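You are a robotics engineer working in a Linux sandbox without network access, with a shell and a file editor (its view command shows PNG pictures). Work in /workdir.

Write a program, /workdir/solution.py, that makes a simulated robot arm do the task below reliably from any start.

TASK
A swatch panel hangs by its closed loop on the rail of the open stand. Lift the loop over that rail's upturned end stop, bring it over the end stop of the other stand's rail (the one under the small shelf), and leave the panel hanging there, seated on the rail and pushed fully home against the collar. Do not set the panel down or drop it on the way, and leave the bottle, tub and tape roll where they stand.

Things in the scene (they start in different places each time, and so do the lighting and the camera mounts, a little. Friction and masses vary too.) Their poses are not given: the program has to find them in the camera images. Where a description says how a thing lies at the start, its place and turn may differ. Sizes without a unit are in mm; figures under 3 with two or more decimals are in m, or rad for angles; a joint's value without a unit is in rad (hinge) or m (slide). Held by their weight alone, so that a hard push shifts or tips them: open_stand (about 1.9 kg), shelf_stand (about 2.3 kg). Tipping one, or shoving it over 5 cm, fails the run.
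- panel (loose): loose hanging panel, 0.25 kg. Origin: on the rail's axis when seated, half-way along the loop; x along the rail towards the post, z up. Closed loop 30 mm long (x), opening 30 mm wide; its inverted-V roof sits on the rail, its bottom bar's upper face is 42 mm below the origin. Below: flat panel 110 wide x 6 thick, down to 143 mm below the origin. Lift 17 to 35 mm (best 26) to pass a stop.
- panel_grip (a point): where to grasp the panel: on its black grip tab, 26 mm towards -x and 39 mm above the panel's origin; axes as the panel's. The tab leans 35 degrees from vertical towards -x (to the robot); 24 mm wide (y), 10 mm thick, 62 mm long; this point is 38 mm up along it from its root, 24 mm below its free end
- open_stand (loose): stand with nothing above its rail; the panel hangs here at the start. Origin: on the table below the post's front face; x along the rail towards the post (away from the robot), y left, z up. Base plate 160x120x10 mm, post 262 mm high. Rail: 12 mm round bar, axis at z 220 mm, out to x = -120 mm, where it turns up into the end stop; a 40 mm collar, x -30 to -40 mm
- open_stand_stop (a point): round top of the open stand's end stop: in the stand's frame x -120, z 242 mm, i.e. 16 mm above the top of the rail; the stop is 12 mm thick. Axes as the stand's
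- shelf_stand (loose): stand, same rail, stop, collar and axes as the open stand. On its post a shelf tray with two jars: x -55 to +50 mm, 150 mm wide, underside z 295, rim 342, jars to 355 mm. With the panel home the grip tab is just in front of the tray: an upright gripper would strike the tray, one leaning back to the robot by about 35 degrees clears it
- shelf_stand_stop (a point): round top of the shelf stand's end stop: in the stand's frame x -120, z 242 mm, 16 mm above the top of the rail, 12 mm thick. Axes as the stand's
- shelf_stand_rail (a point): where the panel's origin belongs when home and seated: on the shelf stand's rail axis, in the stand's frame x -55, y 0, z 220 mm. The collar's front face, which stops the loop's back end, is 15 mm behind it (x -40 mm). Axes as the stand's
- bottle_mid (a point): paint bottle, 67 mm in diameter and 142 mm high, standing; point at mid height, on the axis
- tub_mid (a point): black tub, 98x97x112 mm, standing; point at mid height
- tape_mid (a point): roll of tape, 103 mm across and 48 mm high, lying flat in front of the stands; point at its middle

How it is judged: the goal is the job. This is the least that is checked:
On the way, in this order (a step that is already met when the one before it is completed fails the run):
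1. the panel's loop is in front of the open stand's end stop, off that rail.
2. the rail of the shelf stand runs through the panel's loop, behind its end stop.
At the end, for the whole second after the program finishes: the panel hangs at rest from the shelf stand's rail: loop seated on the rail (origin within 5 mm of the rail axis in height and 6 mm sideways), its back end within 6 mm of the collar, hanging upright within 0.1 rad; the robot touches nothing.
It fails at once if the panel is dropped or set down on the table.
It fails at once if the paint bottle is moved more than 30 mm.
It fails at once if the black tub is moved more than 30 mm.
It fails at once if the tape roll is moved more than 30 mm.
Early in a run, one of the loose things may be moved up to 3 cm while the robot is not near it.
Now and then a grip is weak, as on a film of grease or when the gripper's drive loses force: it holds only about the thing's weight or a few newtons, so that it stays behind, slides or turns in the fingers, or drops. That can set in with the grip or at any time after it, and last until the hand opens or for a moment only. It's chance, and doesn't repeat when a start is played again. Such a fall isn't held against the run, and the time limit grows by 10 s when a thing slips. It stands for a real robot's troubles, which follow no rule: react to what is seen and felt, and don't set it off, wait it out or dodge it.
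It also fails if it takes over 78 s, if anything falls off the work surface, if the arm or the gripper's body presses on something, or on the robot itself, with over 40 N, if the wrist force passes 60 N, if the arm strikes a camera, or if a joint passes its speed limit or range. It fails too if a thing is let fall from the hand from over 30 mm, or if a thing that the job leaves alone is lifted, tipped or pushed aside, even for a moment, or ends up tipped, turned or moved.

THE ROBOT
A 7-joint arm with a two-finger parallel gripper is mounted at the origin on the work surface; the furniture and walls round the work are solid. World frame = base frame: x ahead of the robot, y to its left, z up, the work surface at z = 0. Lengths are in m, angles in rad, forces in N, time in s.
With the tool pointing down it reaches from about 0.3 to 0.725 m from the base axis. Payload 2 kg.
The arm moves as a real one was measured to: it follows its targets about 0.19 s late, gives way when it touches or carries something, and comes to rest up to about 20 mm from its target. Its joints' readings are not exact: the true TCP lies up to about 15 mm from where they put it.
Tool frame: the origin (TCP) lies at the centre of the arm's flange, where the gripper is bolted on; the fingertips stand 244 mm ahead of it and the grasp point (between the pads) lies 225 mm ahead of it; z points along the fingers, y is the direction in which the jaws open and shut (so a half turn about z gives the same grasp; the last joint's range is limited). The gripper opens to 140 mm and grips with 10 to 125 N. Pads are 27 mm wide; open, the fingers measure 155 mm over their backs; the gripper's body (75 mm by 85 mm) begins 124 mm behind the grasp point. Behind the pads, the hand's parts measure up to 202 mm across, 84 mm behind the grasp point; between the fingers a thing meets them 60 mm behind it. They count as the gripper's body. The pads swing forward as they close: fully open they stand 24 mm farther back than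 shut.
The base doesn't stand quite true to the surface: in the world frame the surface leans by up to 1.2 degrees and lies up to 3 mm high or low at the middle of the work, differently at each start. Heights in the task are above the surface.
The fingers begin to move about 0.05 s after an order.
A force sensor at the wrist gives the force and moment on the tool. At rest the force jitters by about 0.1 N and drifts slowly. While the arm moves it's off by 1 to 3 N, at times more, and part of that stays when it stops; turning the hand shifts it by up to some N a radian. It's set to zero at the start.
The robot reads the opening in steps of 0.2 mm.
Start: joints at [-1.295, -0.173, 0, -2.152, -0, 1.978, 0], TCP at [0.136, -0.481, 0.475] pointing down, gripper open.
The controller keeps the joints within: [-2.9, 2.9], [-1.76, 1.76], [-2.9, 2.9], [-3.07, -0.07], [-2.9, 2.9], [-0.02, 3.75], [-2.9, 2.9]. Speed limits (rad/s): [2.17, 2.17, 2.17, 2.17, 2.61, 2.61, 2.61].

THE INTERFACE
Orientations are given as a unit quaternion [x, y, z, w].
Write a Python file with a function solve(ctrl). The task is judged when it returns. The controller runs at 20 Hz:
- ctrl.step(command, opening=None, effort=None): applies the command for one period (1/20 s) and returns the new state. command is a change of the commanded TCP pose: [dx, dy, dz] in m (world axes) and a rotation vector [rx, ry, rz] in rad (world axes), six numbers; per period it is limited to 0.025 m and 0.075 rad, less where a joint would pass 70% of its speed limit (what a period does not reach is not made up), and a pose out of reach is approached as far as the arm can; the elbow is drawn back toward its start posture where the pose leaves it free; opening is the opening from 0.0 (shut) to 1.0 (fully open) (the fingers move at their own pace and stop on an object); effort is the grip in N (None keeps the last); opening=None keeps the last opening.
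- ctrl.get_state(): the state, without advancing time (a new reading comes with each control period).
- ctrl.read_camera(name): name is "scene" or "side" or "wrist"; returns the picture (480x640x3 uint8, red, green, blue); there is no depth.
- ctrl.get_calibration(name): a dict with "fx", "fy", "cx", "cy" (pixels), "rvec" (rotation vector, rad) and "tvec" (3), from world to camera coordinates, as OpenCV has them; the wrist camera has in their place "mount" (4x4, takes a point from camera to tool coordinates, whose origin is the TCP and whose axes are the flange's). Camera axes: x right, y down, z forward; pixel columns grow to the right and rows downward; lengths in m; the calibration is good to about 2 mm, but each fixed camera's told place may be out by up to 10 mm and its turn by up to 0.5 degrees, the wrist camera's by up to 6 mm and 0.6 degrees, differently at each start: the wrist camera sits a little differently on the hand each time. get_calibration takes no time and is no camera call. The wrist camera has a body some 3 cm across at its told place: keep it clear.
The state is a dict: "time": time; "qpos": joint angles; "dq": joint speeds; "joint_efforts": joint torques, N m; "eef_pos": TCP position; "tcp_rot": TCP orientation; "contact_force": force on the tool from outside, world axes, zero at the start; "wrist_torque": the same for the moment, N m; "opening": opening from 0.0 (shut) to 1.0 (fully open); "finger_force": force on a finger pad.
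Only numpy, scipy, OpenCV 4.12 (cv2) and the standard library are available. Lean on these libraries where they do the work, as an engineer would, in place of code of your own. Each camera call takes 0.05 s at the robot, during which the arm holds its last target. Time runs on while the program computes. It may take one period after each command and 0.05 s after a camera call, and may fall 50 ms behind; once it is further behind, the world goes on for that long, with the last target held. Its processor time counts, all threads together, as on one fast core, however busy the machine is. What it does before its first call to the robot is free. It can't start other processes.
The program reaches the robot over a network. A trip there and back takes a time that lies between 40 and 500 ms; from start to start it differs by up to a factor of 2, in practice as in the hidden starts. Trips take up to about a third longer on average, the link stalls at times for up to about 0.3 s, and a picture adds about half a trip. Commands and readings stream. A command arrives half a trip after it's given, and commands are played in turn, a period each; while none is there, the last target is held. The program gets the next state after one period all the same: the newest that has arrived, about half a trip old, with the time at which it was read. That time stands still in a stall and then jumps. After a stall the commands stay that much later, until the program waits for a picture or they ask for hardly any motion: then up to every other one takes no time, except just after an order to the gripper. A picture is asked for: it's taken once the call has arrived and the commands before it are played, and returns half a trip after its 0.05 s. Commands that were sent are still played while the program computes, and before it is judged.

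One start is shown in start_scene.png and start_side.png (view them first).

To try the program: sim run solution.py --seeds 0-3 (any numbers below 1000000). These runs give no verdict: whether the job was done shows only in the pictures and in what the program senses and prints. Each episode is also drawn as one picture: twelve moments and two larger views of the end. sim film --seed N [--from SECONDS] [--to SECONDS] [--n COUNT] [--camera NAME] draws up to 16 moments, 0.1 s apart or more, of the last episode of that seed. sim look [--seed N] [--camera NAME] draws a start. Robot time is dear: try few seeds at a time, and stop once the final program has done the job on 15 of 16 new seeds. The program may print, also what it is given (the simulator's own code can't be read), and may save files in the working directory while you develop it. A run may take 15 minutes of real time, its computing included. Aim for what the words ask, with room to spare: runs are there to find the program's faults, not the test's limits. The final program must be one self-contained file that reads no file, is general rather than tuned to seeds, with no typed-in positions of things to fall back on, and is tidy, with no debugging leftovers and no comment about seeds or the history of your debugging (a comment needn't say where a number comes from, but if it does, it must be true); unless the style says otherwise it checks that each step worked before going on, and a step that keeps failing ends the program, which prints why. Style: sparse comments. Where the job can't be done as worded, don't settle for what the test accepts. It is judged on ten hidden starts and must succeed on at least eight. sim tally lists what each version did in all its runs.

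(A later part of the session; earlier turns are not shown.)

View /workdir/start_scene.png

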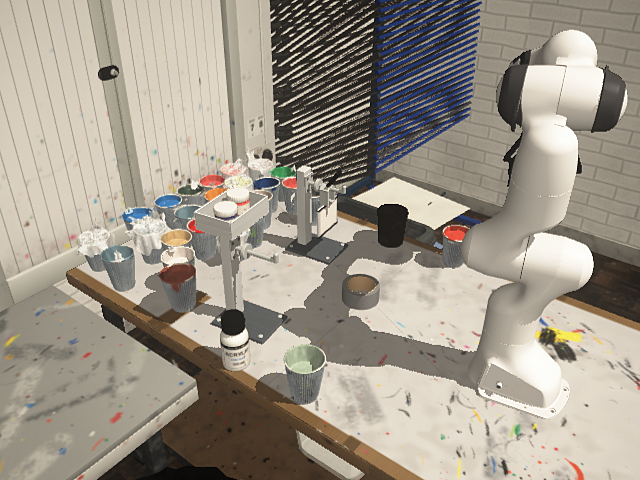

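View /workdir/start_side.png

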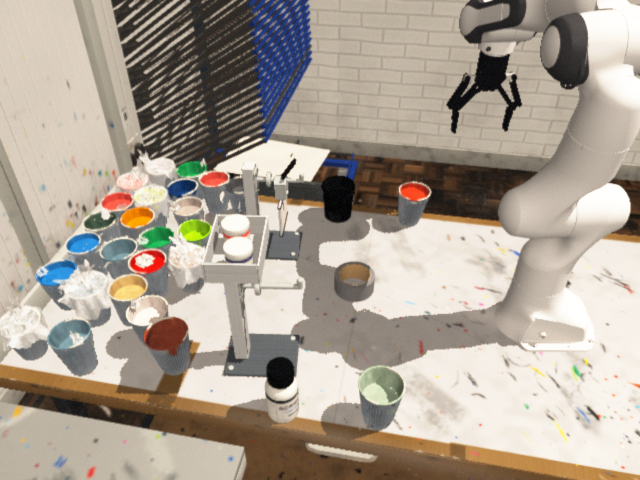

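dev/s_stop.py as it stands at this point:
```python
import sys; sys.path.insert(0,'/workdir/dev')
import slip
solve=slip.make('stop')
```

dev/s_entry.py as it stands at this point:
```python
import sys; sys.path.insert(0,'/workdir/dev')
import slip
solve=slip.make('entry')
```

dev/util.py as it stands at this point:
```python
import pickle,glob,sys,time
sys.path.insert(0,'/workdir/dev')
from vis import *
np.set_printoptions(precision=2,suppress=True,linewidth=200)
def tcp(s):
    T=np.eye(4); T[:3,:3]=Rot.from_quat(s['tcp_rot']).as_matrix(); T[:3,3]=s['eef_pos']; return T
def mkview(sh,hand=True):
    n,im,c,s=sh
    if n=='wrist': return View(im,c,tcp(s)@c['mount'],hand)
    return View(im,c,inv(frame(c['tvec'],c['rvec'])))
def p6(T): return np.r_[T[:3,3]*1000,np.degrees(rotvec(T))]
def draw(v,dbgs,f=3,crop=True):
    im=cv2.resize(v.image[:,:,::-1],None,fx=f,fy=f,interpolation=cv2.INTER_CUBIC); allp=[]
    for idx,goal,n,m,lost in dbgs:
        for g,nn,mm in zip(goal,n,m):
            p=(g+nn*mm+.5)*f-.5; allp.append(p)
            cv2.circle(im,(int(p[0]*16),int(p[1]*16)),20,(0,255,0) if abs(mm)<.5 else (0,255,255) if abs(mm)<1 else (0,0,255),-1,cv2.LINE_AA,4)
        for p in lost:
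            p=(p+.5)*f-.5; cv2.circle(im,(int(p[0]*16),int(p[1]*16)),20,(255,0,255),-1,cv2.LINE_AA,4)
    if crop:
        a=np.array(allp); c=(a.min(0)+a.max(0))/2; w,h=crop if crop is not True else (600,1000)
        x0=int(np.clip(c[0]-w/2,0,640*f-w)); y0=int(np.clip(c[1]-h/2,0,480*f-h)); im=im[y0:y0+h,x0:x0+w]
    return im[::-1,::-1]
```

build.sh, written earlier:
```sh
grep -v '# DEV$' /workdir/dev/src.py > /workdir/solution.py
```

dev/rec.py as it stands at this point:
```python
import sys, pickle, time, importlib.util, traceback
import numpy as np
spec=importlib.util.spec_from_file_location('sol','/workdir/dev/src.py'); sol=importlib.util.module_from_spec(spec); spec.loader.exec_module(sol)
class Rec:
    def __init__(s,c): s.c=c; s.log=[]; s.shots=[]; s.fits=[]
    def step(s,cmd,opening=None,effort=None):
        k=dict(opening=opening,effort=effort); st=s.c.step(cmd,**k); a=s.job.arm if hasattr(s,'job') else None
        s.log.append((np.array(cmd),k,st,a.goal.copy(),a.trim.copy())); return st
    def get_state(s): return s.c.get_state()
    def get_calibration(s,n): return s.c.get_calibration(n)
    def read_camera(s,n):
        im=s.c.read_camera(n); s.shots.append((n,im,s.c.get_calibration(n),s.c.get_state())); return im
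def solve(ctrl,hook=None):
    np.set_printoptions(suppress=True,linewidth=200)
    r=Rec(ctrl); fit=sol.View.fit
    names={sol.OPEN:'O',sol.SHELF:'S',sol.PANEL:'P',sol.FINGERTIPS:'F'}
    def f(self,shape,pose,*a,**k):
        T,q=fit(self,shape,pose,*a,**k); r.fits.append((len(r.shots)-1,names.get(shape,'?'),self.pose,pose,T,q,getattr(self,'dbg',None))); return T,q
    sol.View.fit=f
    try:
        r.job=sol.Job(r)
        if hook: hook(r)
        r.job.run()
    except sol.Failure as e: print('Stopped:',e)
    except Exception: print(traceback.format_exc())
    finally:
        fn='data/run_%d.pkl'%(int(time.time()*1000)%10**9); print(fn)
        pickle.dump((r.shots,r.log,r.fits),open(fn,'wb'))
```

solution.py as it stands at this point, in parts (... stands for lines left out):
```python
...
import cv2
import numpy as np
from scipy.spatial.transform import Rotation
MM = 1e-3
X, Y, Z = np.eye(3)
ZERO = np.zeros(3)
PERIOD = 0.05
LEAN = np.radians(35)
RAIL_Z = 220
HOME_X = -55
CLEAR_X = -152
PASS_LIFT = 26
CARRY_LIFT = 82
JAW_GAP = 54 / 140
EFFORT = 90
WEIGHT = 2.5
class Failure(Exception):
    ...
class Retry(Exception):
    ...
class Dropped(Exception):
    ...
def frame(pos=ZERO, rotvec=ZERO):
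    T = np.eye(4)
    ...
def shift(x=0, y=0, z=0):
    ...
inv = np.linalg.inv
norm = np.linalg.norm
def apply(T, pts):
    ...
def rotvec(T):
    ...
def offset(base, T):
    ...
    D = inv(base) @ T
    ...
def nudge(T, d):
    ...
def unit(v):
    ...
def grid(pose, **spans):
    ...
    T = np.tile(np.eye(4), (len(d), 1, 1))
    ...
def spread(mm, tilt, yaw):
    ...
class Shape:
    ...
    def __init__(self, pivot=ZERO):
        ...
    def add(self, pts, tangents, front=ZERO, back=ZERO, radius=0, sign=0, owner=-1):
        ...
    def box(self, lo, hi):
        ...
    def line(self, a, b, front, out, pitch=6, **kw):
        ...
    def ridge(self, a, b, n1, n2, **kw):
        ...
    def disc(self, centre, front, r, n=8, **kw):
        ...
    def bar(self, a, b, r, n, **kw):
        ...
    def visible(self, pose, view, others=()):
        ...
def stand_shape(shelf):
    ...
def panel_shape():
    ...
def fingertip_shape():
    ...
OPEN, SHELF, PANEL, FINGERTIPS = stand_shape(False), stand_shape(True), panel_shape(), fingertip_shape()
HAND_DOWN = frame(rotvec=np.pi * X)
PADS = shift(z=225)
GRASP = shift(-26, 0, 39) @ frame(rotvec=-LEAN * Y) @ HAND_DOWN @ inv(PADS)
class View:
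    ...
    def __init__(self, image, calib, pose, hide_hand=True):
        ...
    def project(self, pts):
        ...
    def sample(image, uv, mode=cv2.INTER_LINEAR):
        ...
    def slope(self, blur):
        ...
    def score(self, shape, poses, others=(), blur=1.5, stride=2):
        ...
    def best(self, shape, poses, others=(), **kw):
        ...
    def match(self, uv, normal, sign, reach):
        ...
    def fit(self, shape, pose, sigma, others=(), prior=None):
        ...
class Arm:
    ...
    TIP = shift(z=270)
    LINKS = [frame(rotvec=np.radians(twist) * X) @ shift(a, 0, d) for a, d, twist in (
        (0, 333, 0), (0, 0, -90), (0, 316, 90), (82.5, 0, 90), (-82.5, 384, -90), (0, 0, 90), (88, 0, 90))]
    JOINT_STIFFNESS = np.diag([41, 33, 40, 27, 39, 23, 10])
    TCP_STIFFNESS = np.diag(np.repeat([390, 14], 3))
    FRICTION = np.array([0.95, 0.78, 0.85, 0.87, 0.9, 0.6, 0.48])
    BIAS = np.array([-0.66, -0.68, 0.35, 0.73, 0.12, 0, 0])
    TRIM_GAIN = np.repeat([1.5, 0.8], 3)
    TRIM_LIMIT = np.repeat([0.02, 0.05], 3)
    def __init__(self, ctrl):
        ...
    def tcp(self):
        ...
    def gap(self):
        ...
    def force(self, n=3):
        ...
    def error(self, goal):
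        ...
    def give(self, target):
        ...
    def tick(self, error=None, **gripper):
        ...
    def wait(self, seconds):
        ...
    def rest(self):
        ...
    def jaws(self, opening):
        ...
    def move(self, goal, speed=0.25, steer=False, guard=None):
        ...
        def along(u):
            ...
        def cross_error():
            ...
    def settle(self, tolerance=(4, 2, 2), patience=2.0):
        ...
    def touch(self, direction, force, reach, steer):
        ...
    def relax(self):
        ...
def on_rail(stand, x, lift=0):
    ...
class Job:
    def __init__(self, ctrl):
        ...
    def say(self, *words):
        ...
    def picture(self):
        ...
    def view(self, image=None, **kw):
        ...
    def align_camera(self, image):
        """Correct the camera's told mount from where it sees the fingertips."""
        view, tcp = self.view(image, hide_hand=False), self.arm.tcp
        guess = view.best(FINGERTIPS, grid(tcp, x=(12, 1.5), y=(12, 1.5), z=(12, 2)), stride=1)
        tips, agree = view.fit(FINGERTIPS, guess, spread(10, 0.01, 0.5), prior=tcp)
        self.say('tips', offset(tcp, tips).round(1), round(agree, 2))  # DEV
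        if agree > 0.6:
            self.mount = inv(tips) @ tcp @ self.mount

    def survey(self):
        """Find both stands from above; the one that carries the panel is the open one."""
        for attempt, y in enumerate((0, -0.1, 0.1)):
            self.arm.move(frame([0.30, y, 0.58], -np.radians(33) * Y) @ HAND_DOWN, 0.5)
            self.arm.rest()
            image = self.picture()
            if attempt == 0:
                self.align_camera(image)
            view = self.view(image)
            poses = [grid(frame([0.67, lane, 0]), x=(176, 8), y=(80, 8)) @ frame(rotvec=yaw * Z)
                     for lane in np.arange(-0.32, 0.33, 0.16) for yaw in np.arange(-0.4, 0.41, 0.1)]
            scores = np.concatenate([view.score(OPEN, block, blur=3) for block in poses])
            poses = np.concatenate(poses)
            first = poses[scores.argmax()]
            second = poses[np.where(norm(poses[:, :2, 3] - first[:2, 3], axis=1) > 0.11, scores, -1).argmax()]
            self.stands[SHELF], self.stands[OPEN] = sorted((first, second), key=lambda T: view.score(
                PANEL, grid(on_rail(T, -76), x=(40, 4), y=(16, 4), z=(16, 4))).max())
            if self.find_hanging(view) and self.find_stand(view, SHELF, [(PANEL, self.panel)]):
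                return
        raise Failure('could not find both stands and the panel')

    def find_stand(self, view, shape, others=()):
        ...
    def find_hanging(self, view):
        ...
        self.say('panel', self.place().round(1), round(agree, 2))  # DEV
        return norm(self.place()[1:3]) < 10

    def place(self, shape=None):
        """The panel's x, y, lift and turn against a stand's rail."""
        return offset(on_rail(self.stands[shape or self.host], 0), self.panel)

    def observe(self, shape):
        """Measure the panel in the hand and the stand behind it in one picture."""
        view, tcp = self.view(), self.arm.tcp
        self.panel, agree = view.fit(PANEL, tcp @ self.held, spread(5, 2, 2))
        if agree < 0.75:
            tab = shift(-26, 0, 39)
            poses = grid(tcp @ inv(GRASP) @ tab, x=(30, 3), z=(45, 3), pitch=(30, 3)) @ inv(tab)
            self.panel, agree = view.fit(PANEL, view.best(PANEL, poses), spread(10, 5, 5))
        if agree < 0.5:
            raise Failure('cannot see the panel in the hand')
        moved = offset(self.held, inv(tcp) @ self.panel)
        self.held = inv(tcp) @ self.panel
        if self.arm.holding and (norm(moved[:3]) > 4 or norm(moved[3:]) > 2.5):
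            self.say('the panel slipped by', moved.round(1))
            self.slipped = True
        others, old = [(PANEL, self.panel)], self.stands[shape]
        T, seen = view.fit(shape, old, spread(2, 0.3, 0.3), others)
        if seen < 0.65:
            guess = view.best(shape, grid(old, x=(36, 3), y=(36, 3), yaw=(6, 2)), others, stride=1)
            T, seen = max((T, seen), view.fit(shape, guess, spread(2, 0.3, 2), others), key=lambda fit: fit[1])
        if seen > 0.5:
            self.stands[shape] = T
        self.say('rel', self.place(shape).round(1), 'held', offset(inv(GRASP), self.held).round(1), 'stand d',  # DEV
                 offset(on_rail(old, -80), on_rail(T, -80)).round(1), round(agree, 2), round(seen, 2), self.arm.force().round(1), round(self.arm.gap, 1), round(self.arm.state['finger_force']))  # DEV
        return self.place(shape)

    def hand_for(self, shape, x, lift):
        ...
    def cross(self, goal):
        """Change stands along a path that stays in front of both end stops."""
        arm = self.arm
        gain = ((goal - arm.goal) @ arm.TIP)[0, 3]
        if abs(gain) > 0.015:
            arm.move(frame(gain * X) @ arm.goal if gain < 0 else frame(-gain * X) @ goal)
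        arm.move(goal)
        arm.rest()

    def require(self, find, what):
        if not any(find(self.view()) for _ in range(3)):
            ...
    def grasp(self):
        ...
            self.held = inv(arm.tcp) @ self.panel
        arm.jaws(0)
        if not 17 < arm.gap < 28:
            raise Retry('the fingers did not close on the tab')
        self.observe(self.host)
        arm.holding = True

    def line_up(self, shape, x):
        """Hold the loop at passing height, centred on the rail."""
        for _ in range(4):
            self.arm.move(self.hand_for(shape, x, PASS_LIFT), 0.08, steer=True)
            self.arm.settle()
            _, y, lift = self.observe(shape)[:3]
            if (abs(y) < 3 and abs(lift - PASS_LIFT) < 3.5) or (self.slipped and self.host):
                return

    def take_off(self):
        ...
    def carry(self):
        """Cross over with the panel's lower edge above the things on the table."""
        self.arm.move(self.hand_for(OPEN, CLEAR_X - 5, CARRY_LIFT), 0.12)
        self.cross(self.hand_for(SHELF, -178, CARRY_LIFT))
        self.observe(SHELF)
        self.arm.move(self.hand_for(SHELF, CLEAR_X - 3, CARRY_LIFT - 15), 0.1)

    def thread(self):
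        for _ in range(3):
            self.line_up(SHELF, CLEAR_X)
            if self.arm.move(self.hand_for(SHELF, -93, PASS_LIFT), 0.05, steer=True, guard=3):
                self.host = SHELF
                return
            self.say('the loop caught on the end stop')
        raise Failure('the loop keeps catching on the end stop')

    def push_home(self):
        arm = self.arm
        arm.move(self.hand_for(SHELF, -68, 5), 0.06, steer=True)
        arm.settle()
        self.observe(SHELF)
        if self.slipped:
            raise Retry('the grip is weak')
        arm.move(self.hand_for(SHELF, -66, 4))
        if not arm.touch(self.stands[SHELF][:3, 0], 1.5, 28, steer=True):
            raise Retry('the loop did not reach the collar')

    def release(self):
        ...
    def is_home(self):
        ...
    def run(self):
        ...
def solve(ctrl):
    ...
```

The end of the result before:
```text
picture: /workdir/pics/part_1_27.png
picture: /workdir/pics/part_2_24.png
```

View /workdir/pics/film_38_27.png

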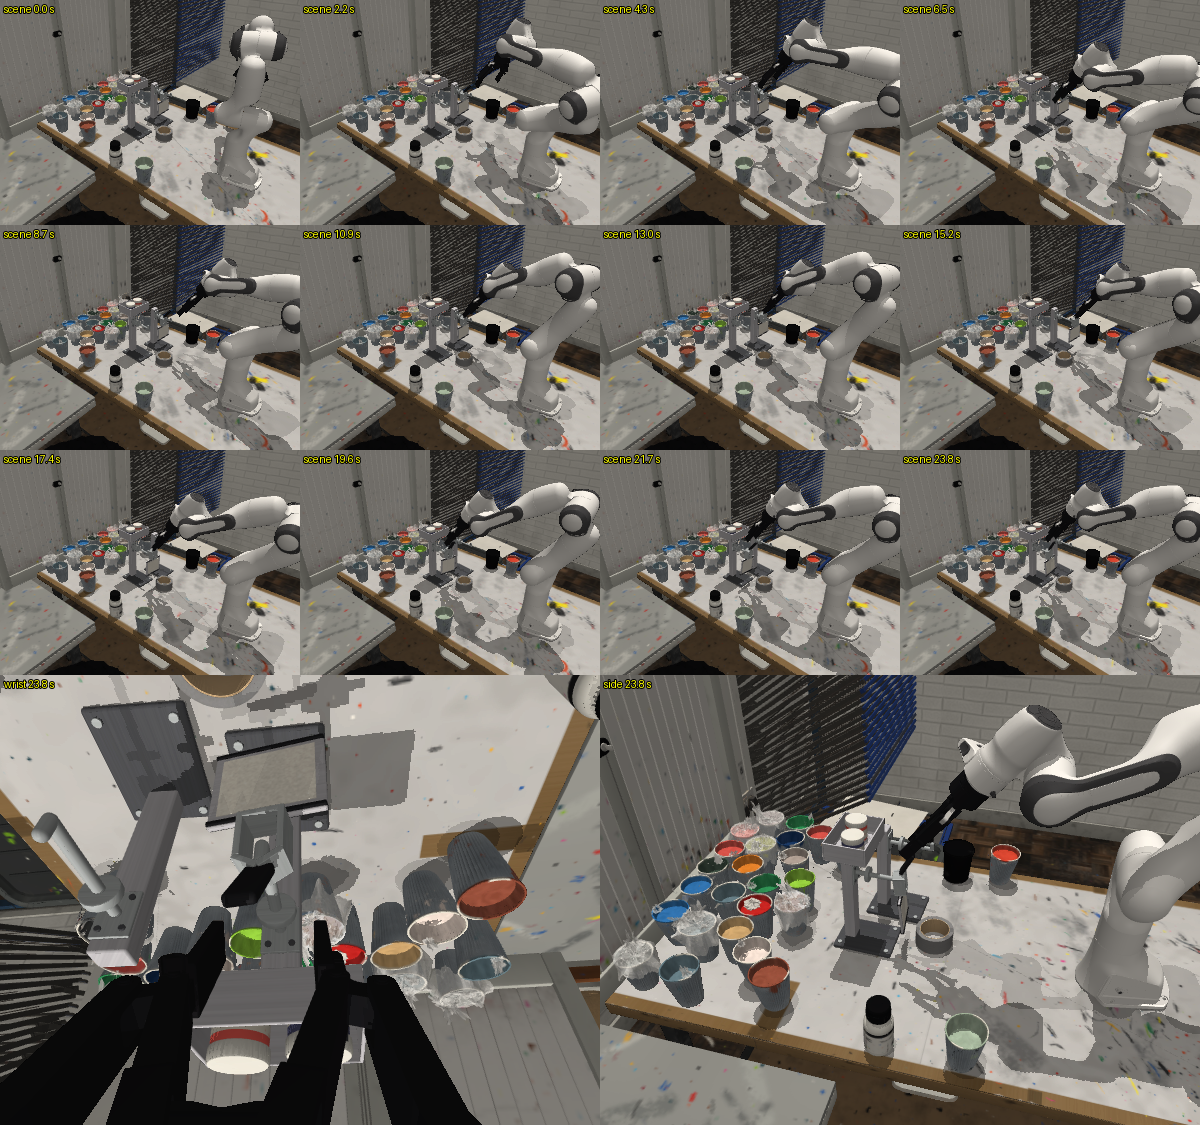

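```bash
cd /workdir; python3 - <<'E'
s=open('dev/src.py').read()
def rep(a,b):
    global s
    assert s.count(a)==1,(a,s.count(a))
    s=s.replace(a,b)
rep('''        T = view.best(PANEL, grid(on_rail(self.stands[self.host], -80, 4), x=(64, 4), y=(40, 4), z=(16, 4)), blur=2)
        T = view.best(PANEL, grid(T, x=(9, 3), y=(4, 2), z=(9, 3), roll=(4, 4), yaw=(8, 4)))
        T, agree = view.fit(PANEL, T, spread(20, 3, 5))
''','''        """Find the panel on the host's rail or, failing that, perched on its end stop."""
        stand = self.stands[self.host]
        for centre, spans in ((on_rail(stand, -76), dict(x=(60, 4), y=(40, 4), z=(12, 4))),
                              (on_rail(stand, -120, 16), dict(x=(16, 4), y=(8, 4), pitch=(15, 5), yaw=(45, 5)))):
            T = view.best(PANEL, grid(centre, **spans), blur=2)
            T = view.best(PANEL, grid(T, x=(9, 3), y=(4, 2), z=(9, 3), roll=(4, 4), yaw=(8, 4)))
            T, agree = view.fit(PANEL, T, spread(20, 3, 5))
            if agree > 0.7:
                break
''')
rep("if agree < 0.6 or not self.find_stand(view.behind(PANEL, T), self.host):","if agree <= 0.7 or not self.find_stand(view.behind(PANEL, T), self.host):")
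s=s.replace("if agree > 0.7:\n                break","if agree > 0.65:\n                break").replace("agree <= 0.7 or","agree <= 0.65 or")
rep("return abs(y) < 12 and -10 < lift < 22","return abs(y) < 15 and -10 < lift < 24")
rep("def line_up(self, shape, x):","def line_up(self, shape, x, firm=False):")
rep('''            if self.host:
                self.check_grip()
            if abs(y)''','''            if firm:
                self.check_grip()
            if abs(y)''')
rep('''            arm.move(self.hand_for(OPEN, -88, PASS_LIFT), 0.12)
            self.observe(OPEN)
''','''            arm.rest()
            if self.observe(OPEN)[0] < BEHIND_STOP_X - 5:
                self.host = None
                self.thread(OPEN)
''')
a=s.index("    def thread("); b=s.index("    def push_home(")
s=s[:a]+'''    def thread(self, shape):
        """Take the loop in over a stand's end stop, going on from where it is if it is already half-way."""
        arm = self.arm
        self.panel = arm.tcp @ self.held
        for _ in range(4):
            x = self.place(shape)[0]
            self.line_up(shape, x if x > -133 else ENTRY_X)
            if arm.move(self.hand_for(shape, BEHIND_STOP_X, PASS_LIFT), 0.07, guard=3):
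                self.host, self.panel = shape, arm.tcp @ self.held
                return
            self.say('the loop caught on the end stop')
            arm.rest()
            self.observe(shape)
        raise (Retry if self.host else Failure)('the loop keeps catching on the end stop')

'''+s[b:]
rep("ENTRY_X = -158\n","ENTRY_X = -158\nBEHIND_STOP_X = -93\n")
rep('''            if lift > 7:
                arm.move(self.hand_for(self.host, np.clip(x, -92, -62), 5), 0.08)
''','''            if lift > 7 and x > -103:
                arm.move(self.hand_for(self.host, np.clip(x, BEHIND_STOP_X, -62), 5), 0.08)
''')
rep("self.line_up(OPEN, min(x, -64))","self.line_up(OPEN, min(x, -64), firm=True)")
rep('''                self.thread(ENTRY_X)
            elif x < -100:
                self.thread(x)
''','''            if self.host is None or x < -101:
                self.thread(SHELF)
''')
rep("'the panel is on neither rail; it has fallen'","'cannot find the panel on a rail; it may have fallen'")
rep("if self.host is SHELF and self.is_home():","if self.host is SHELF and self.is_home():")
open('dev/src.py','w').write(s)
E
sh dev/build.sh; sed -i 's/<-103/<-108/' dev/slip.py
(sim run dev/s_stop.py --seeds 26,28; sim run dev/s_entry.py --seeds 27,29) | grep -v -e 'stand [TF]' -e tips | cut -c1-150
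```

```text
seed 26: ran (39.53 s, 1.12 s of it while the program computed)
  peaks (forces smoothed over 0.04 s; joint_speed as a share of its limit): {'wrist_N': 5.67, 'joint_speed': 0.33}
  printed:
      3.4 s: panel [-88.6   0.5   0.9  -0.2   0.2  -0.1] 0.94
      7.1 s: panel [-88.3   0.    0.3  -0.    0.1   0.1] 0.96
      8.7 s: panel [-87.5   0.3   0.3  -0.    0.3  -0. ] 0.94
     10.3 s: rel [-88.3   0.2   1.   -0.    0.2   0. ] held [-0.7  1.1  1.6 -0.  -0.3  0.1] stand d [ 0.5  1.5  0.4  0.  -0.   0. ] 0.94 0.94 [ 0.5  0
     10.8 s: rel [-87.2   0.2   0.8  -0.1   0.2   0.2] held [-1.   0.2 -0.2 -0.1 -0.2  0.3] stand d [-0.7 -0.2 -0.7  0.   0.   0. ] 0.93 0.93 [ 0.2  0
     12.5 s: rel [-87.4  -0.1  25.9   0.1   0.    0. ] held [-0.9  0.1 -0.4 -0.  -0.1  0.3] stand d [ 0.2 -0.3  0.1 -0.  -0.   0. ] 0.93 0.94 [ 0.3  0
     12.5 s: recheck [15.5 17.2 -0.5  0.4 -0.3  0.2] 0.81
     14.2 s: rel [-119.5    0.2   16.5   -0.1   -1.8   -0.1] held [  5.3   0.1 -16.9  -0.2  -1.5   0.2] stand d [-0.2 -0.4  0.3  0.  -0.  -0. ] 0.93 0
     15.4 s: rel [-117.6    1.3   26.7    0.    -1.4    0.2] held [  5.3   0.1 -17.2  -0.2  -1.4   0.2] stand d [-0.1 -0.4 -0.1  0.  -0.  -0.1] 0.92 0
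     16.3 s: the grip is weak
     20.4 s: panel [-90.1   0.2   0.    0.2   0.5   1.1] 0.94
     21.8 s: panel [-90.9  -0.1   0.6   0.3   0.4   1.3] 0.94
     23.3 s: rel [-91.4  -0.2   0.7   0.3   0.3   1.3] held [-2.5  2.1  1.4  0.3 -0.3 -0. ] stand d [-0.1  1.5 -0.1  0.  -0.   0.1] 0.94 0.95 [ 0.4  0
     23.9 s: rel [-90.4  -0.1   1.1   0.2   0.3   1.7] held [-2.1  0.5  1.1  0.1 -0.2  0.5] stand d [-0.1 -0.6 -0.1 -0.   0.   0.1] 0.95 0.97 [ 0.5  0
     25.2 s: rel [-90.3   0.6  26.9   0.1  -0.2  -0. ] held [-2.5  0.5  1.3  0.1 -0.3  0.6] stand d [-0.2 -2.1 -0.2 -0.1  0.   0.1] 0.95 0.96 [ 0.4  0
     25.2 s: recheck [-0.1 -1.6 -0.6  0.3 -0.3 -0.1] 0.8
     29.4 s: rel [-161.4    3.3   22.4    0.    -0.1    0.1] held [-2.2  0.5  1.1  0.2 -0.2  0.7] stand d [ 2.6 -2.1  3.  -0.  -0.1 -0. ] 0.95 0.8 [ 0
     32.7 s: rel [-68.2  -0.7  11.3  -0.3   0.1   0.2] held [-2.4  0.7  1.3  0.  -0.2  0.6] stand d [-0.2  2.  -2.8  0.  -0.  -0. ] 0.93 0.89 [ 0.4  0
     34.8 s: rel [-55.5   0.3   3.3   0.    0.2  -0. ] held [-2.2  0.5  1.   0.1 -0.1  0.5] stand d [-0.3 -0.1 -0.9 -0.  -0.  -0. ] 0.93 0.97 [-0.7  0
     38.0 s: panel [-56.9   0.5   0.5  -0.1  -0.1  -0.3] 0.93
     38.0 s: gap to the collar 1.3 mm, sideways 0.5 mm, height 0.5 mm
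     38.0 s: the panel hangs at home
    data/run_219016209.pkl
seed 28: ran (38.83 s, 1.41 s of it while the program computed)
  peaks (forces smoothed over 0.04 s; joint_speed as a share of its limit): {'wrist_N': 4.32, 'joint_speed': 0.47}
  printed:
      3.4 s: panel [-64.8   1.7  -2.5   0.    0.4  -0.5] 0.9
      7.5 s: panel [-67.4   0.3  -0.2  -0.1  -0.1   0.1] 0.96
      9.2 s: panel [-67.2   0.    0.2   0.    0.2   0. ] 0.93
     11.3 s: rel [-67.7   0.2   0.5  -0.    0.    0.1] held [-1.5 -0.8 -0.2 -0.2 -0.3 -0.1] stand d [-0.2  0.3 -0.3  0.  -0.   0. ] 0.93 0.92 [-0.7  0
     11.8 s: rel [-67.    0.1   0.4   0.1   0.    0.1] held [-0.8 -0.2 -0.2 -0.  -0.2  0. ] stand d [ 0.1  0.1  0.1  0.  -0.  -0. ] 0.91 0.95 [-0.5  0
     12.9 s: rel [-65.5   1.5  25.2   0.2  -0.   -0.2] held [-1.2 -0.3 -0.2 -0.  -0.2 -0. ] stand d [-0.  -1.1 -0.1 -0.1  0.   0. ] 0.9 0.97 [-0.8  0.
     12.9 s: recheck [-15.1  20.4   0.2   0.4  -0.6   0.6] 0.81
     15.0 s: rel [-120.3   -0.3   16.5   -0.3   -2.     0. ] held [  4.7  -0.4 -19.1  -0.3  -1.6  -0.1] stand d [-0.3  1.1  0.6  0.1  0.  -0. ] 0.93 0
     16.1 s: rel [-120.2    0.1   26.2    0.1   -1.4   -0.4] held [  3.7  -0.1 -18.6  -0.6  -1.5  -0.3] stand d [-0.1 -0.4  0.3  0.  -0.  -0. ] 0.89 0
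     17.0 s: the grip is weak
     21.0 s: panel [-90.9   0.   -0.3  -0.1   0.3  -0.3] 0.94
     22.3 s: panel [-91.9   0.1   0.4  -0.2   0.1  -0.2] 0.89
     23.8 s: rel [-92.    0.1   0.5  -0.2   0.1  -0.3] held [ 0.9 -0.3  1.9 -0.  -0.3 -0.1] stand d [-0.4  0.3 -0.3  0.  -0.   0.1] 0.9 0.91 [-0.6  0.
     24.3 s: rel [-91.3   0.2   0.4  -0.1   0.2  -0.3] held [ 1.2 -0.1  1.2  0.1 -0.2 -0. ] stand d [ 0.   0.  -0.1 -0.  -0.   0.1] 0.88 1.0 [-0.9  0.
     25.2 s: rel [-88.4   0.8  27.4   0.2  -0.2  -0.3] held [ 1.  -0.2  1.3  0.1 -0.1 -0. ] stand d [-0.5 -0.7 -0.4  0.   0.   0. ] 0.9 0.94 [-0.8  0.
     25.2 s: recheck [-0.   1.2 -0.4  0.6 -0.5 -0.3] 0.84
     29.2 s: rel [-160.5   -0.6   26.4    0.4   -0.     0.2] held [ 1.2 -0.1  1.1  0.1 -0.1  0. ] stand d [ 0.2 -0.   0.5  0.  -0.1 -0.1] 0.89 0.62 [-
     32.1 s: rel [-71.4   2.1   9.1  -0.3   0.3   0.3] held [ 1.1 -0.   1.1  0.1 -0.   0.1] stand d [ 0.7 -2.1 -0.3  0.2 -0.1 -0.3] 0.91 0.97 [-0.8  0
     34.1 s: rel [-55.8  -0.1   3.3   0.    0.2   0.1] held [ 1.2 -0.1  1.   0.1  0.   0.1] stand d [-0.5 -0.2 -0.6 -0.  -0.  -0.1] 0.9 0.94 [-2.2  0.
     37.2 s: panel [-56.9  -0.    0.7  -0.1  -0.3   0.9] 0.93
     37.2 s: gap to the collar 1.1 mm, sideways -0.0 mm, height 0.7 mm
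     37.2 s: the panel hangs at home
    data/run_219016328.pkl
seed 26 drawn, picture: /workdir/pics/film_40_26.png
seed 28 drawn, picture: /workdir/pics/film_40_28.png
2 run
seed 27: ran (34.98 s, 0.78 s of it while the program computed)
  peaks (forces smoothed over 0.04 s; joint_speed as a share of its limit): {'wrist_N': 4.49, 'joint_speed': 0.33}
  printed:
      3.4 s: panel [-57.2  -1.9  -4.4  -0.1   0.5   0.3] 0.87
      7.2 s: panel [-60.6   0.2  -0.6  -0.1   0.2   0.1] 0.94
      9.1 s: panel [-61.7   0.2  -0.   -0.1  -0.    0.1] 0.97
     10.8 s: rel [-62.3   0.2   0.5  -0.   -0.1   0.1] held [-0.9  2.2  0.4  0.2 -0.1  0.1] stand d [ 1.   0.8  0.7  0.1 -0.   0. ] 0.96 0.94 [-0.5  1
     11.3 s: rel [-60.8   0.2   0.3   0.   -0.    1.5] held [-0.8  1.  -0.8  0.2  0.1  1.6] stand d [-0.6 -0.2 -0.5 -0.   0.   0.1] 0.95 0.97 [-0.6  1
     12.6 s: rel [-63.    0.9  25.8   0.2   0.    0.1] held [-0.7  1.  -1.1  0.2  0.2  1.6] stand d [-0.7 -1.3 -0.3 -0.1  0.  -0. ] 0.96 1.0 [-0.5  1.
     12.6 s: recheck [ 0.6 -3.9 -1.6 -0.5  0.1 -0.3] 0.85
     17.4 s: rel [-161.4    0.7   26.6   -0.4   -0.4   -0.2] held [-2.5  1.4  0.4  0.1 -0.2  1.5] stand d [ 0.4 -0.1  0.3  0.  -0.1 -0. ] 0.89 0.93 [ 
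     18.9 s: the panel left the fingers
     21.3 s: panel [-120.1    0.2   16.2   -0.    -0.5   -0.5] 0.93
     21.3 s: gap to the collar 45.7 mm, sideways 0.2 mm, height 16.2 mm
     22.6 s: panel [-119.8    0.5   15.1   -0.1   -0.9   -0.7] 0.99
     24.3 s: rel [-120.4    0.3   15.2   -0.    -1.1   -0.6] held [-1.   0.2 -0.4  0.  -0.2  0.1] stand d [0.4 1.1 0.3 0.  0.  0. ] 0.95 0.9 [-0.6  1.
     24.9 s: rel [-119.5    0.4   15.     0.    -1.    -0.6] held [-0.9  0.1 -1.6  0.1 -0.   0.1] stand d [-0.3 -0.3 -0.5  0.   0.   0. ] 0.97 0.9 [-0
     26.1 s: rel [-118.2    0.4   26.3    0.1    0.2    0. ] held [-0.7  0.  -1.9  0.1  0.2  0.2] stand d [ 0.3 -0.7 -0.3 -0.  -0.  -0. ] 0.95 0.95 [-
     28.3 s: rel [-69.3  -1.4   7.9  -0.1   0.3  -0.1] held [-0.7  0.1 -2.   0.1  0.1  0.2] stand d [ 0.2  0.9 -0.3 -0.  -0.1  0.1] 0.93 1.0 [-0.4  1.
     30.4 s: rel [-55.2   0.5   2.6  -0.    0.3   0.2] held [-0.7  0.1 -2.1  0.1  0.2  0.2] stand d [-0.4 -0.3 -0.3 -0.1 -0.1 -0. ] 0.93 0.96 [-1.6  1
     33.5 s: panel [-54.2   0.2  -0.5  -0.1   0.2  -0.4] 0.97
     33.5 s: gap to the collar -0.2 mm, sideways 0.2 mm, height -0.5 mm
     33.5 s: the panel hangs at home
    data/run_219114239.pkl
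seed 29: ran (36.78 s, 0.74 s of it while the program computed)
  peaks (forces smoothed over 0.04 s; joint_speed as a share of its limit): {'wrist_N': 4.59, 'joint_speed': 0.38}
  printed:
      3.4 s: panel [-83.3  -0.   -1.4   0.2   0.2   0. ] 0.97
      8.7 s: panel [-85.5  -0.    0.3   0.   -0.2   0.2] 0.97
     10.5 s: panel [-85.2   0.1   0.7   0.   -0.    0.1] 0.96
     12.1 s: rel [-85.2   0.    0.7   0.   -0.1   0.1] held [-1.3  0.5 -0.9 -0.3 -0.2  0.1] stand d [ 0.4  1.  -0.   0.  -0.   0.1] 0.9 0.95 [-1.3  0.
     12.6 s: rel [-84.7   0.1   0.8   0.1   0.1   0.3] held [-1.6 -0.  -2.1 -0.2 -0.   0.1] stand d [-0.5 -0.  -0.8  0.1  0.  -0.1] 0.9 0.98 [-1.3  0.
     13.7 s: rel [-82.4   1.8  26.1   0.2  -0.1   0.2] held [-1.9  0.1 -2.1 -0.2  0.1  0.1] stand d [-0.2 -1.1 -0.5 -0.1  0.  -0. ] 0.92 0.95 [-0.9  0
     13.7 s: recheck [-1.2  5.7  0.5  0.3 -0.5  0.3] 0.91
     17.8 s: rel [-159.     0.    23.4    0.2    0.1   -0. ] held [-0.5 -0.2 -3.3 -0.2  0.3  0.2] stand d [ 0.9  0.1  1.   0.  -0.  -0.1] 0.96 0.81 [-
     18.9 s: the loop caught on the end stop
     19.1 s: the panel left the fingers
     21.3 s: panel [-119.7   -0.4   14.3    0.1   -1.5    9.5] 0.98
     21.3 s: gap to the collar 47.6 mm, sideways -0.4 mm, height 14.3 mm
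     23.0 s: panel [-117.8   -1.5   14.4    0.5   -1.     9.9] 0.95
     24.9 s: rel [-119.    -1.4   15.5    0.4   -1.1    9.9] held [-1.   1.6 -0.8  0.1 -0.2  0.1] stand d [ 0.8  1.  -0.6  0.1  0.   0.1] 0.96 0.9 [-1
     25.5 s: rel [-117.7   -1.6   15.6    0.4   -1.1   10.2] held [ 0.   0.7 -0.8 -0.  -0.1  0.6] stand d [ 0.3 -0.1  0.  -0.1 -0.   0.1] 0.95 0.95 [-
     26.9 s: rel [-119.4   -0.7   22.     0.4    0.5   -0.3] held [ 0.5  0.5 -1.4 -0.   0.   0.7] stand d [ 0.9 -0.7  1.7 -0.   0.   0.1] 0.95 0.91 [-
     27.6 s: rel [-119.2   -2.    24.2    0.2    0.3   -0.6] held [ 0.7  0.4 -1.5  0.   0.1  0.7] stand d [ 0.1  0.8  0.1 -0.   0.   0.3] 0.93 0.96 [-
     29.5 s: rel [-72.2  -1.    6.7  -0.2   0.5  -0.2] held [ 1.   0.3 -1.8  0.1  0.3  0.7] stand d [1.3 0.3 0.9 0.1 0.  0.2] 0.94 0.92 [-0.8  0.2 -4.
     32.0 s: rel [-53.9  -0.7   4.   -0.3   0.   -0.1] held [ 0.5  0.5 -1.4  0.   0.2  0.8] stand d [-0.5  0.3 -1.2  0.2  0.1  0.1] 0.93 0.95 [-2.8  0
     35.4 s: panel [-56.    0.2  -0.3  -0.1  -0.4   0.3] 0.93
     35.4 s: gap to the collar 1.4 mm, sideways 0.2 mm, height -0.3 mm
     35.4 s: the panel hangs at home
    data/run_219124600.pkl
seed 27 drawn, picture: /workdir/pics/film_42_27.png
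seed 29 drawn, picture: /workdir/pics/film_42_29.png
2 run
```

```bash
cd /workdir; cat > dev/t7.py <<'E'
import sys,pickle,glob; sys.path.insert(0,'/workdir/dev')
from util import draw
from src import *
np.set_printoptions(precision=1,suppress=True,linewidth=200)
ims=[]; R={}
for f in sorted(glob.glob('data/run_*'))[7:]:
    shots,log,fits=pickle.load(open(f,'rb'))
    ent=None
    for i in range(len(shots)):
        fs={x[1]:x for x in fits if x[0]==i}
        if 'P' in fs and 'S' in fs and shots[i][3]['opening']<.2:
            d=offset(fs['S'][4],fs['P'][4])
            if abs(d[1])<15 and d[0]<-140 and ent is None: ent=(i,fs)
            if abs(d[1])<15 and d[0]>-90 and ent: nxt=fs['S'][4]; break
    else: continue
    i,fs=ent; teach=[x for x in fits if x[1]=='S'][1][4]
    d=offset(teach,fs['S'][4]); known=teach@shift(d[0]+2,d[1]+3)@frame(rotvec=np.radians(d[5])*Z)
    v=View(shots[i][1],shots[i][2],fs['P'][2]).behind(PANEL,fs['P'][4]); out=[]
    for k,sg in enumerate((spread(3,.3,.4),spread(np.array([4,4,1]),.2,.4),spread(np.array([5,5,.5]),.15,.4))):
        T,q=v.fit(SHELF,v.best(SHELF,grid(known,x=(12,2),y=(14,2)),stride=1),sg,prior=known); e=offset(on_rail(nxt,-120),on_rail(T,-120))[:3]; out+=[e,round(q,2)]; R.setdefault(k,[]).append(e)
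    print(f[-13:],'%.0f'%offset(fs['S'][4],fs['P'][4])[0],len(v.dbg[0]),*out)
    if f[-13:-4] in('219016209','219016328'): ims.append(draw(v,[v.dbg],2,False)[:,160:1120])
for k in R: print(np.mean(R[k],0),np.std(R[k],0))
cv2.imwrite('pics/t.png',np.hstack(ims))
E
python3 dev/t7.py
```

View /workdir/pics/t.png

```text
217661520.pkl -205 29 [ 1.  13.7  0.8] 0.61 [ 0.3 10.1  1.2] 0.63 [0.1 9.3 1.2] 0.64
217950432.pkl -152 45 [-0.5 -0.9  0.5] 0.76 [-0.8 -0.9  0.9] 0.78 [-0.9 -0.9  1. ] 0.78
217951029.pkl -151 32 [-0.3 -0.9  1.6] 1.0 [-0.1 -1.1  1.1] 0.94 [ 0.  -1.1  0.8] 0.88
217957356.pkl -150 39 [ 0.2 -0.5 -0.3] 0.9 [-0.  -0.6 -0.2] 0.9 [-0.1 -0.6 -0.2] 0.88
217966350.pkl -151 43 [-0.   0.4  1. ] 0.91 [-1.3  0.3  3.1] 0.93 [-1.4  0.3  3. ] 0.93
218384135.pkl -145 50 [-2.6  1.   1.6] 0.94 [-2.8  1.1  1.4] 0.94 [-2.8  1.   1.3] 0.92
218386666.pkl -153 41 [-0.5 -2.6  0.7] 0.95 [-0.6 -2.6  0.6] 0.95 [-0.5 -2.6  0.5] 0.95
218387602.pkl -153 38 [-0.5  1.7  0.3] 0.86 [-0.8  1.6  0.6] 0.9 [-1.   1.6  0.7] 0.9
218398111.pkl -152 44 [-0.4 -1.7  0.3] 0.87 [-0.6 -1.8  0.3] 0.84 [-0.7 -1.8  0.3] 0.84
218607603.pkl -170 31 [-0.1 -2.  -0.2] 0.79 [-0.2 -2.  -0.3] 0.76 [-0.2 -2.  -0.3] 0.79
218721386.pkl -161 27 [ 1.3 -0.6  1. ] 0.76 [ 1.3 -0.7  0.8] 0.79 [ 1.4 -0.8  0.7] 0.79
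219016209.pkl -161 30 [ 1.8 -2.1  1.2] 0.77 [ 2.5 -2.2  0.1] 0.84 [ 2.6 -2.3 -0.1] 0.84
219016328.pkl -161 22 [-0.1  5.6  0.3] 0.5 [-0.1  5.7  0.2] 0.46 [ 0.   5.6 -0. ] 0.45
219114239.pkl -161 30 [-1.7  0.1  1.9] 0.87 [-1.8 -0.1  1.9] 0.87 [-1.7 -0.1  1.9] 0.87
219124600.pkl -159 27 [ 0.4 -1.5 -0.7] 0.77 [ 0.6 -1.7 -1.3] 0.84 [ 0.6 -1.8 -1.5] 0.81
[-0.1  0.7  0.7] [1.1 4.  0.7]
[-0.3  0.3  0.7] [1.2 3.3 1. ]
[-0.3  0.3  0.6] [1.2 3.1 1. ]
```

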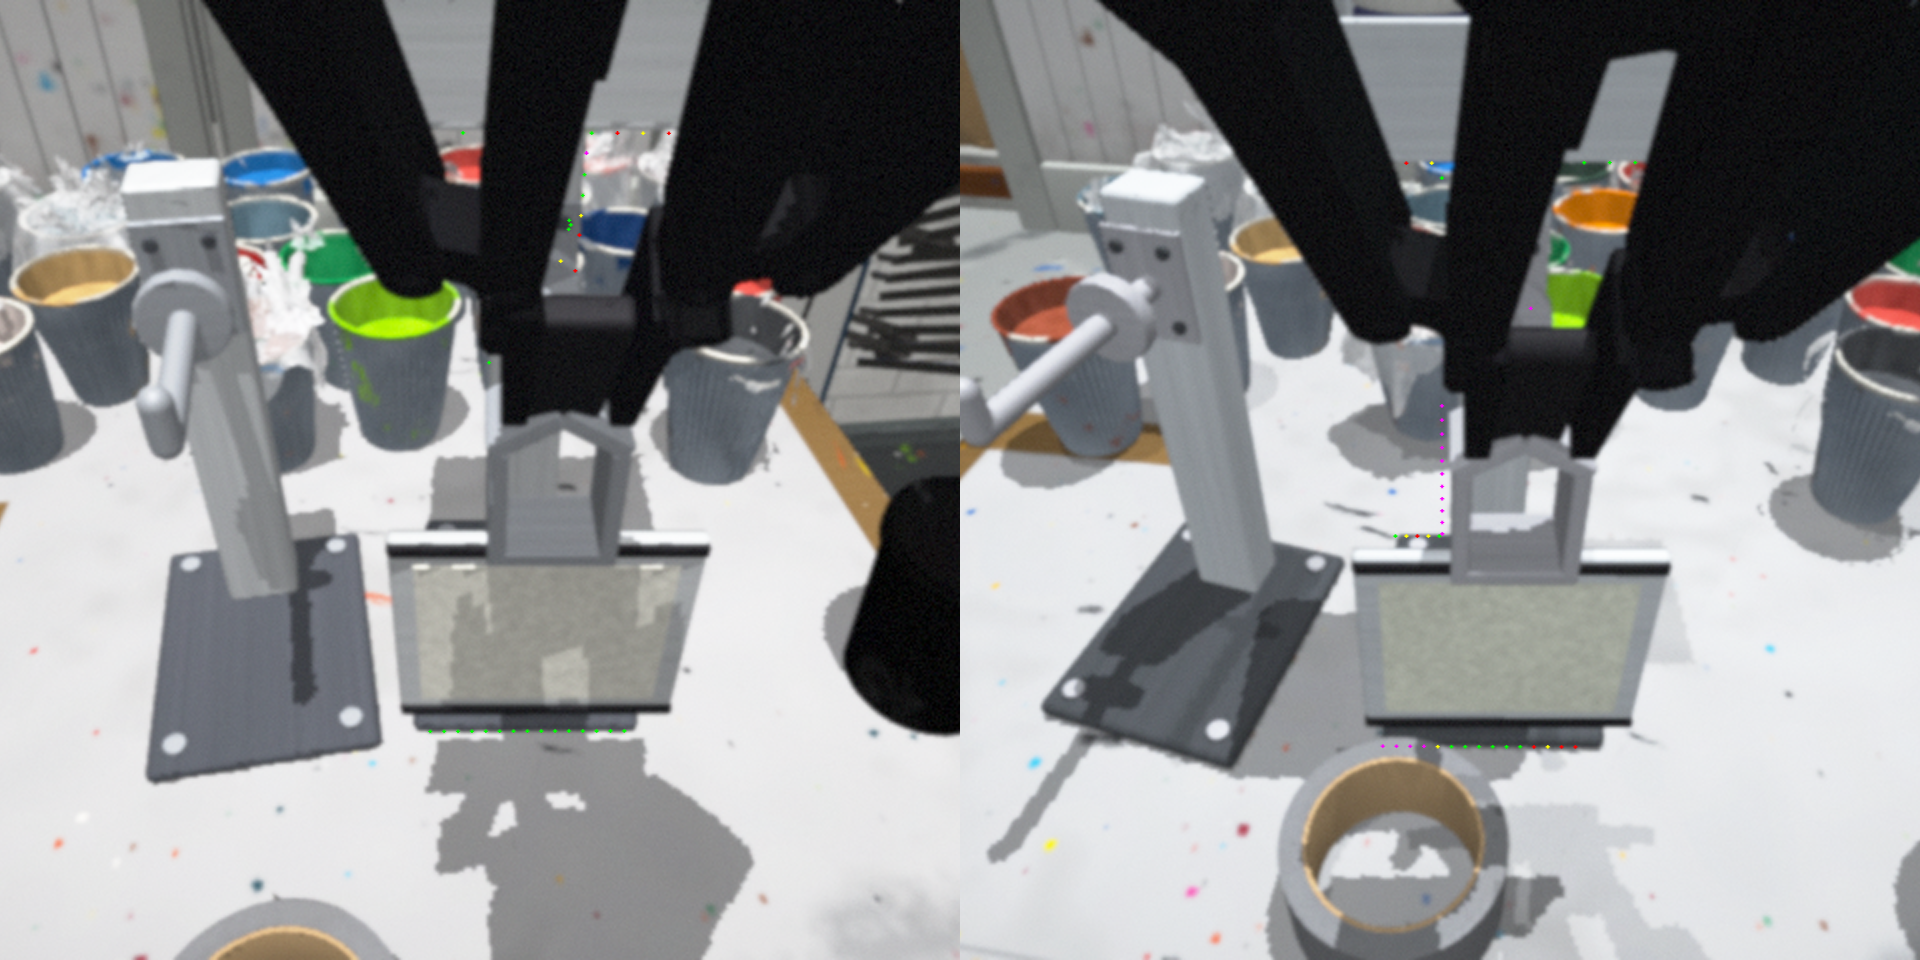

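```bash
cd /workdir; python3 - <<'E'
s=open('dev/src.py').read()
def rep(a,b):
    global s
    assert s.count(a)==1,(a,s.count(a))
    s=s.replace(a,b)
rep("def observe(self, shape):","def observe(self, shape, search=False):")
a=s.index("        guess = view.best(shape, grid(known, x=(12"); b=s.index("        if agree > 0.6:\n            self.stands[shape] = T")
s=s[:a]+'''        guess = view.best(shape, grid(known, x=(12, 2), y=(14, 2)), stride=1) if search else known
        T, agree = view.fit(shape, guess, spread(np.array([6, 6, 1]) if search else 1.5, 0.25, 0.4), prior=known)
        if search and agree < 0.6:
            guess = view.best(shape, grid(known, x=(36, 3), y=(36, 3), yaw=(4, 2)), stride=1)
            T, agree = view.fit(shape, guess, spread(np.array([6, 6, 1]), 0.25, 2), expect=50)
'''+s[b:]
rep('''        arm.sweep(raised, *self.detour(raised, self.hand_for(SHELF, ENTRY_X - 4, CARRY_LIFT)),
                  self.hand_for(SHELF, ENTRY_X, PASS_LIFT))
        arm.wait(0.3)
''','''        arm.sweep(raised, *self.detour(raised, self.hand_for(SHELF, CLEAR_X - 2, CARRY_LIFT)))
        arm.rest()
        # From up here the panel hides less of the stand than it does at passing height.
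        self.observe(SHELF, search=True)
''')
rep("ENTRY_X = -158\n","")
rep("else ENTRY_X)","else CLEAR_X)")
rep('''            goal = self.hand_for(shape, x, PASS_LIFT)
            if norm(offset(goal, self.arm.goal)) > 0.1:
                self.arm.move(goal, 0.15)
''','''            self.arm.move(self.hand_for(shape, x, PASS_LIFT), 0.15)
''')
open('dev/src.py','w').write(s)
E
sh dev/build.sh; sim run dev/rec.py --seeds 28,26,5,12 | grep -v -e 'stand [TF]' -e tips -e drawn| cut -c1-165
```

```text
seed 28: ran (27.52 s, 0.79 s of it while the program computed)
  peaks (forces smoothed over 0.04 s; joint_speed as a share of its limit): {'wrist_N': 4.35, 'joint_speed': 0.47}
  printed:
      3.4 s: panel [-64.8   1.7  -2.5   0.    0.4  -0.5] 0.9
      7.4 s: panel [-67.3   0.3  -0.3  -0.   -0.1   0.1] 0.97
      9.1 s: panel [-67.4   0.1   0.4   0.    0.2   0.1] 0.93
     11.3 s: rel [-67.7   0.2   0.5  -0.1   0.    0.1] held [-1.4 -0.8 -0.3 -0.2 -0.3 -0.1] stand d [-0.2  0.2 -0.3  0.   0.  -0. ] 0.93 0.92 [-0.8  0.5  0.2] 54.0 0
     11.8 s: rel [-67.1   0.1   0.5   0.1  -0.    0.2] held [-0.9 -0.3 -0.2 -0.  -0.3 -0. ] stand d [ 0.1  0.1  0.1  0.  -0.   0. ] 0.91 0.95 [-0.6  0.6  0.2] 21.9 7
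     12.8 s: rel [-65.5   1.3  24.6   0.2   0.1  -0.1] held [-1.1 -0.3 -0.3 -0.  -0.2  0. ] stand d [ 0.  -0.9 -0.  -0.1  0.   0.1] 0.9 0.95 [-0.8  0.6 -2.9] 21.9 78
     12.8 s: recheck [-15.1  20.4   0.1   0.5  -0.6   0.6] 0.78
     17.0 s: rel [-155.4    5.9   80.7    0.3   -0.1    0.1] held [-0.9 -0.1 -0.4 -0.1 -0.1  0. ] stand d [-0.6 -4.2 -0.3  0.  -0.  -0.2] 0.89 0.89 [-0.4  0.6 -3. ] 
     18.4 s: rel [-153.6   -0.1   26.3    0.    -0.2    0.1] held [-1.7  0.1  0.2 -0.1 -0.3  0.1] stand d [ 0.2 -0.2  0.7  0.1 -0.  -0.2] 0.87 0.81 [-0.5  0.7 -2.8] 
     21.2 s: rel [-69.7  -2.4   7.6  -0.2   0.5   0.1] held [-1.1 -0.1 -0.2 -0.1 -0.1  0.1] stand d [ 1.   2.3 -0.3  0.1 -0.1 -0.1] 0.91 0.95 [-0.6  0.2 -2.5] 21.9 7
     23.2 s: rel [-55.7  -0.5   3.1   0.1   0.2   0.1] held [-1.1 -0.2 -0.3 -0.  -0.1  0.2] stand d [-0.4 -0.1 -0.4 -0.1 -0.  -0. ] 0.91 0.96 [-2.   0.  -2.2] 21.9 7
     26.1 s: panel [-57.2  -0.1   0.9  -0.   -0.4   0.9] 0.93
     26.1 s: gap to the collar 1.2 mm, sideways -0.1 mm, height 0.9 mm
     26.1 s: the panel hangs at home
    data/run_219260308.pkl
seed 26: ran (27.05 s, 1.0 s of it while the program computed)
  peaks (forces smoothed over 0.04 s; joint_speed as a share of its limit): {'wrist_N': 5.93, 'joint_speed': 0.33}
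  printed:
      3.4 s: panel [-88.6   0.5   0.9  -0.2   0.2  -0.1] 0.94
      7.4 s: panel [-88.3   0.1   0.2  -0.1   0.1   0.1] 0.96
      9.0 s: panel [-87.8   0.3   0.5  -0.    0.3  -0. ] 0.93
     10.6 s: rel [-88.4   0.3   1.   -0.    0.1   0. ] held [-0.6  1.1  1.3  0.  -0.3  0. ] stand d [ 0.4  1.3  0.4  0.1 -0.   0.1] 0.94 0.94 [ 0.3  0.3 -0.1] 54.0 0
     11.2 s: rel [-87.5   0.2   0.8  -0.1   0.2   0.2] held [-0.9  0.2 -0.2 -0.1 -0.2  0.3] stand d [-0.6 -0.2 -0.5 -0.   0.   0. ] 0.93 0.93 [ 0.2  0.8 -0. ] 21.9 7
     12.8 s: rel [-86.9   0.2  26.6   0.1  -0.    0.1] held [-0.8  0.1 -0.4 -0.1 -0.1  0.3] stand d [-0.2 -0.5 -0.2 -0.   0.  -0. ] 0.92 0.98 [ 0.7  0.4 -2.2] 21.9 7
     12.8 s: recheck [15.1 17.  -0.7  0.4 -0.3  0.2] 0.8
     16.2 s: rel [-159.7    2.5   81.7    0.2   -0.2   -0. ] held [-0.6  0.1 -0.6 -0.1 -0.1  0.3] stand d [ 3.6 -2.9 -0.2  0.  -0.  -0.1] 0.97 0.98 [ 0.3  0.5 -2.4] 
     17.7 s: rel [-152.5   -1.5   26.5   -0.1    0.1   -0.2] held [-0.9  0.1 -0.4 -0.  -0.2  0.4] stand d [ 0.6  0.5  0.2  0.1 -0.1  0. ] 0.94 0.91 [ 0.3  0.2 -2.3] 
     20.6 s: rel [-67.8  -1.6   8.5  -0.4   0.1   0.1] held [-0.9  0.2 -0.3 -0.1 -0.1  0.3] stand d [-0.7  1.7 -1.1  0.1  0.1  0.1] 0.93 0.84 [ 0.3  0.3 -2. ] 21.9 7
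     22.6 s: rel [-56.3   0.2   2.8   0.1   0.2  -0.1] held [-1.   0.1 -0.4 -0.1 -0.   0.3] stand d [-0.2  0.1 -0.1 -0.   0.  -0. ] 0.95 0.9 [-1.1  0.6 -1.7] 21.9 78
     25.6 s: panel [-56.8   0.2   0.3   0.2  -0.1   0.6] 0.93
     25.6 s: gap to the collar 1.4 mm, sideways 0.2 mm, height 0.3 mm
     25.6 s: the panel hangs at home
    data/run_219264541.pkl
seed 5: ran (10.54 s, 0.73 s of it while the program computed)
  peaks (forces smoothed over 0.04 s; joint_speed as a share of its limit): {'wrist_N': 1.83, 'joint_speed': 0.43}
  printed:
      3.6 s: panel [-53.3  -5.5  -5.5  -0.4   0.5   0.4] 0.83
      8.7 s: panel? [-57.   -1.4 218.3   0.    0.3   0.3] 0.99
      8.9 s: panel? [-57.1  -1.6 217.8  -0.1   0.4   0.3] 0.99
      9.1 s: panel? [-56.9  -1.2 217.9  -0.    0.3   0.3] 0.98
    Stopped: cannot find the panel on the open stand
    data/run_219237428.pkl
seed 12: ran (29.81 s, 0.64 s of it while the program computed)
  peaks (forces smoothed over 0.04 s; joint_speed as a share of its limit): {'wrist_N': 4.7, 'joint_speed': 0.42}
  printed:
      3.5 s: panel [-64.6   0.4  -0.6  -0.2  -0.2   0.2] 0.96
      7.8 s: panel [-63.9  -0.   -0.6  -0.    0.    0. ] 0.95
      9.5 s: panel [-63.4   0.1  -0.6  -0.1   0.2  -0. ] 0.97
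     11.2 s: rel [-64.1   0.1   0.1  -0.    0.2   0. ] held [-2.7  1.6  0.   0.2 -0.   0.1] stand d [ 0.1  1.1  0.1  0.1 -0.   0. ] 0.94 0.95 [ 0.1 -0.5  0.1] 54.0 0
     11.8 s: rel [-63.3  -0.1   0.   -0.2   0.2   0.5] held [-2.5  0.3 -0.7  0.   0.1  0.5] stand d [-0.2 -0.3 -0.2 -0.   0.   0. ] 0.96 0.97 [-0.1 -0.2 -0.6] 21.9 7
     12.8 s: rel [-61.3  -0.6  26.1  -0.1  -0.2  -0.1] held [-2.6  0.4 -0.8 -0.   0.1  0.5] stand d [-1.  -0.3 -0.5 -0.   0.1  0.1] 0.93 1.0 [-0.1  0.2 -3. ] 21.9 78
     12.8 s: recheck [ 2.4 -4.1 -0.1 -0.   0.  -0.6] 0.38
     17.3 s: recheck [ 3.2 -1.8  0.7 -0.3  0.1 -0.2] 0.86
     19.2 s: rel [-156.1   -2.4   82.9   -0.1   -0.6    0.3] held [-3.   0.4 -0.4  0.   0.   0.5] stand d [ 2.3  0.9  0.3 -0.   0.  -0. ] 0.94 0.77 [ 0.5 -0.5 -3. ] 
     20.4 s: rel [-153.2   -1.    26.6   -0.3   -0.1    0. ] held [-3.   0.4 -0.5  0.   0.   0.4] stand d [-0.7  0.5  0.3  0.1  0.1 -0. ] 0.95 0.85 [ 0.4 -0.2 -2.9] 
     23.5 s: rel [-69.1  -0.1   9.6  -0.1   0.3   0.1] held [-2.9  0.4 -0.5  0.   0.1  0.5] stand d [ 0.1 -0.6 -1.1  0.  -0.  -0.1] 0.95 0.95 [ 0.1 -0.4 -3.1] 21.9 7
     25.4 s: rel [-55.4   1.    3.6   0.2   0.3   0.1] held [-2.7  0.3 -0.7  0.1  0.3  0.4] stand d [-0.5  0.6 -1.1  0.   0.   0. ] 0.97 0.95 [-1.3 -0.3 -3. ] 21.9 7
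     28.4 s: panel [-56.3   0.4  -0.1  -0.3  -0.2  -0.3] 0.97
     28.4 s: gap to the collar 1.4 mm, sideways 0.4 mm, height -0.1 mm
     28.4 s: the panel hangs at home
    data/run_219266259.pkl
4 run
```

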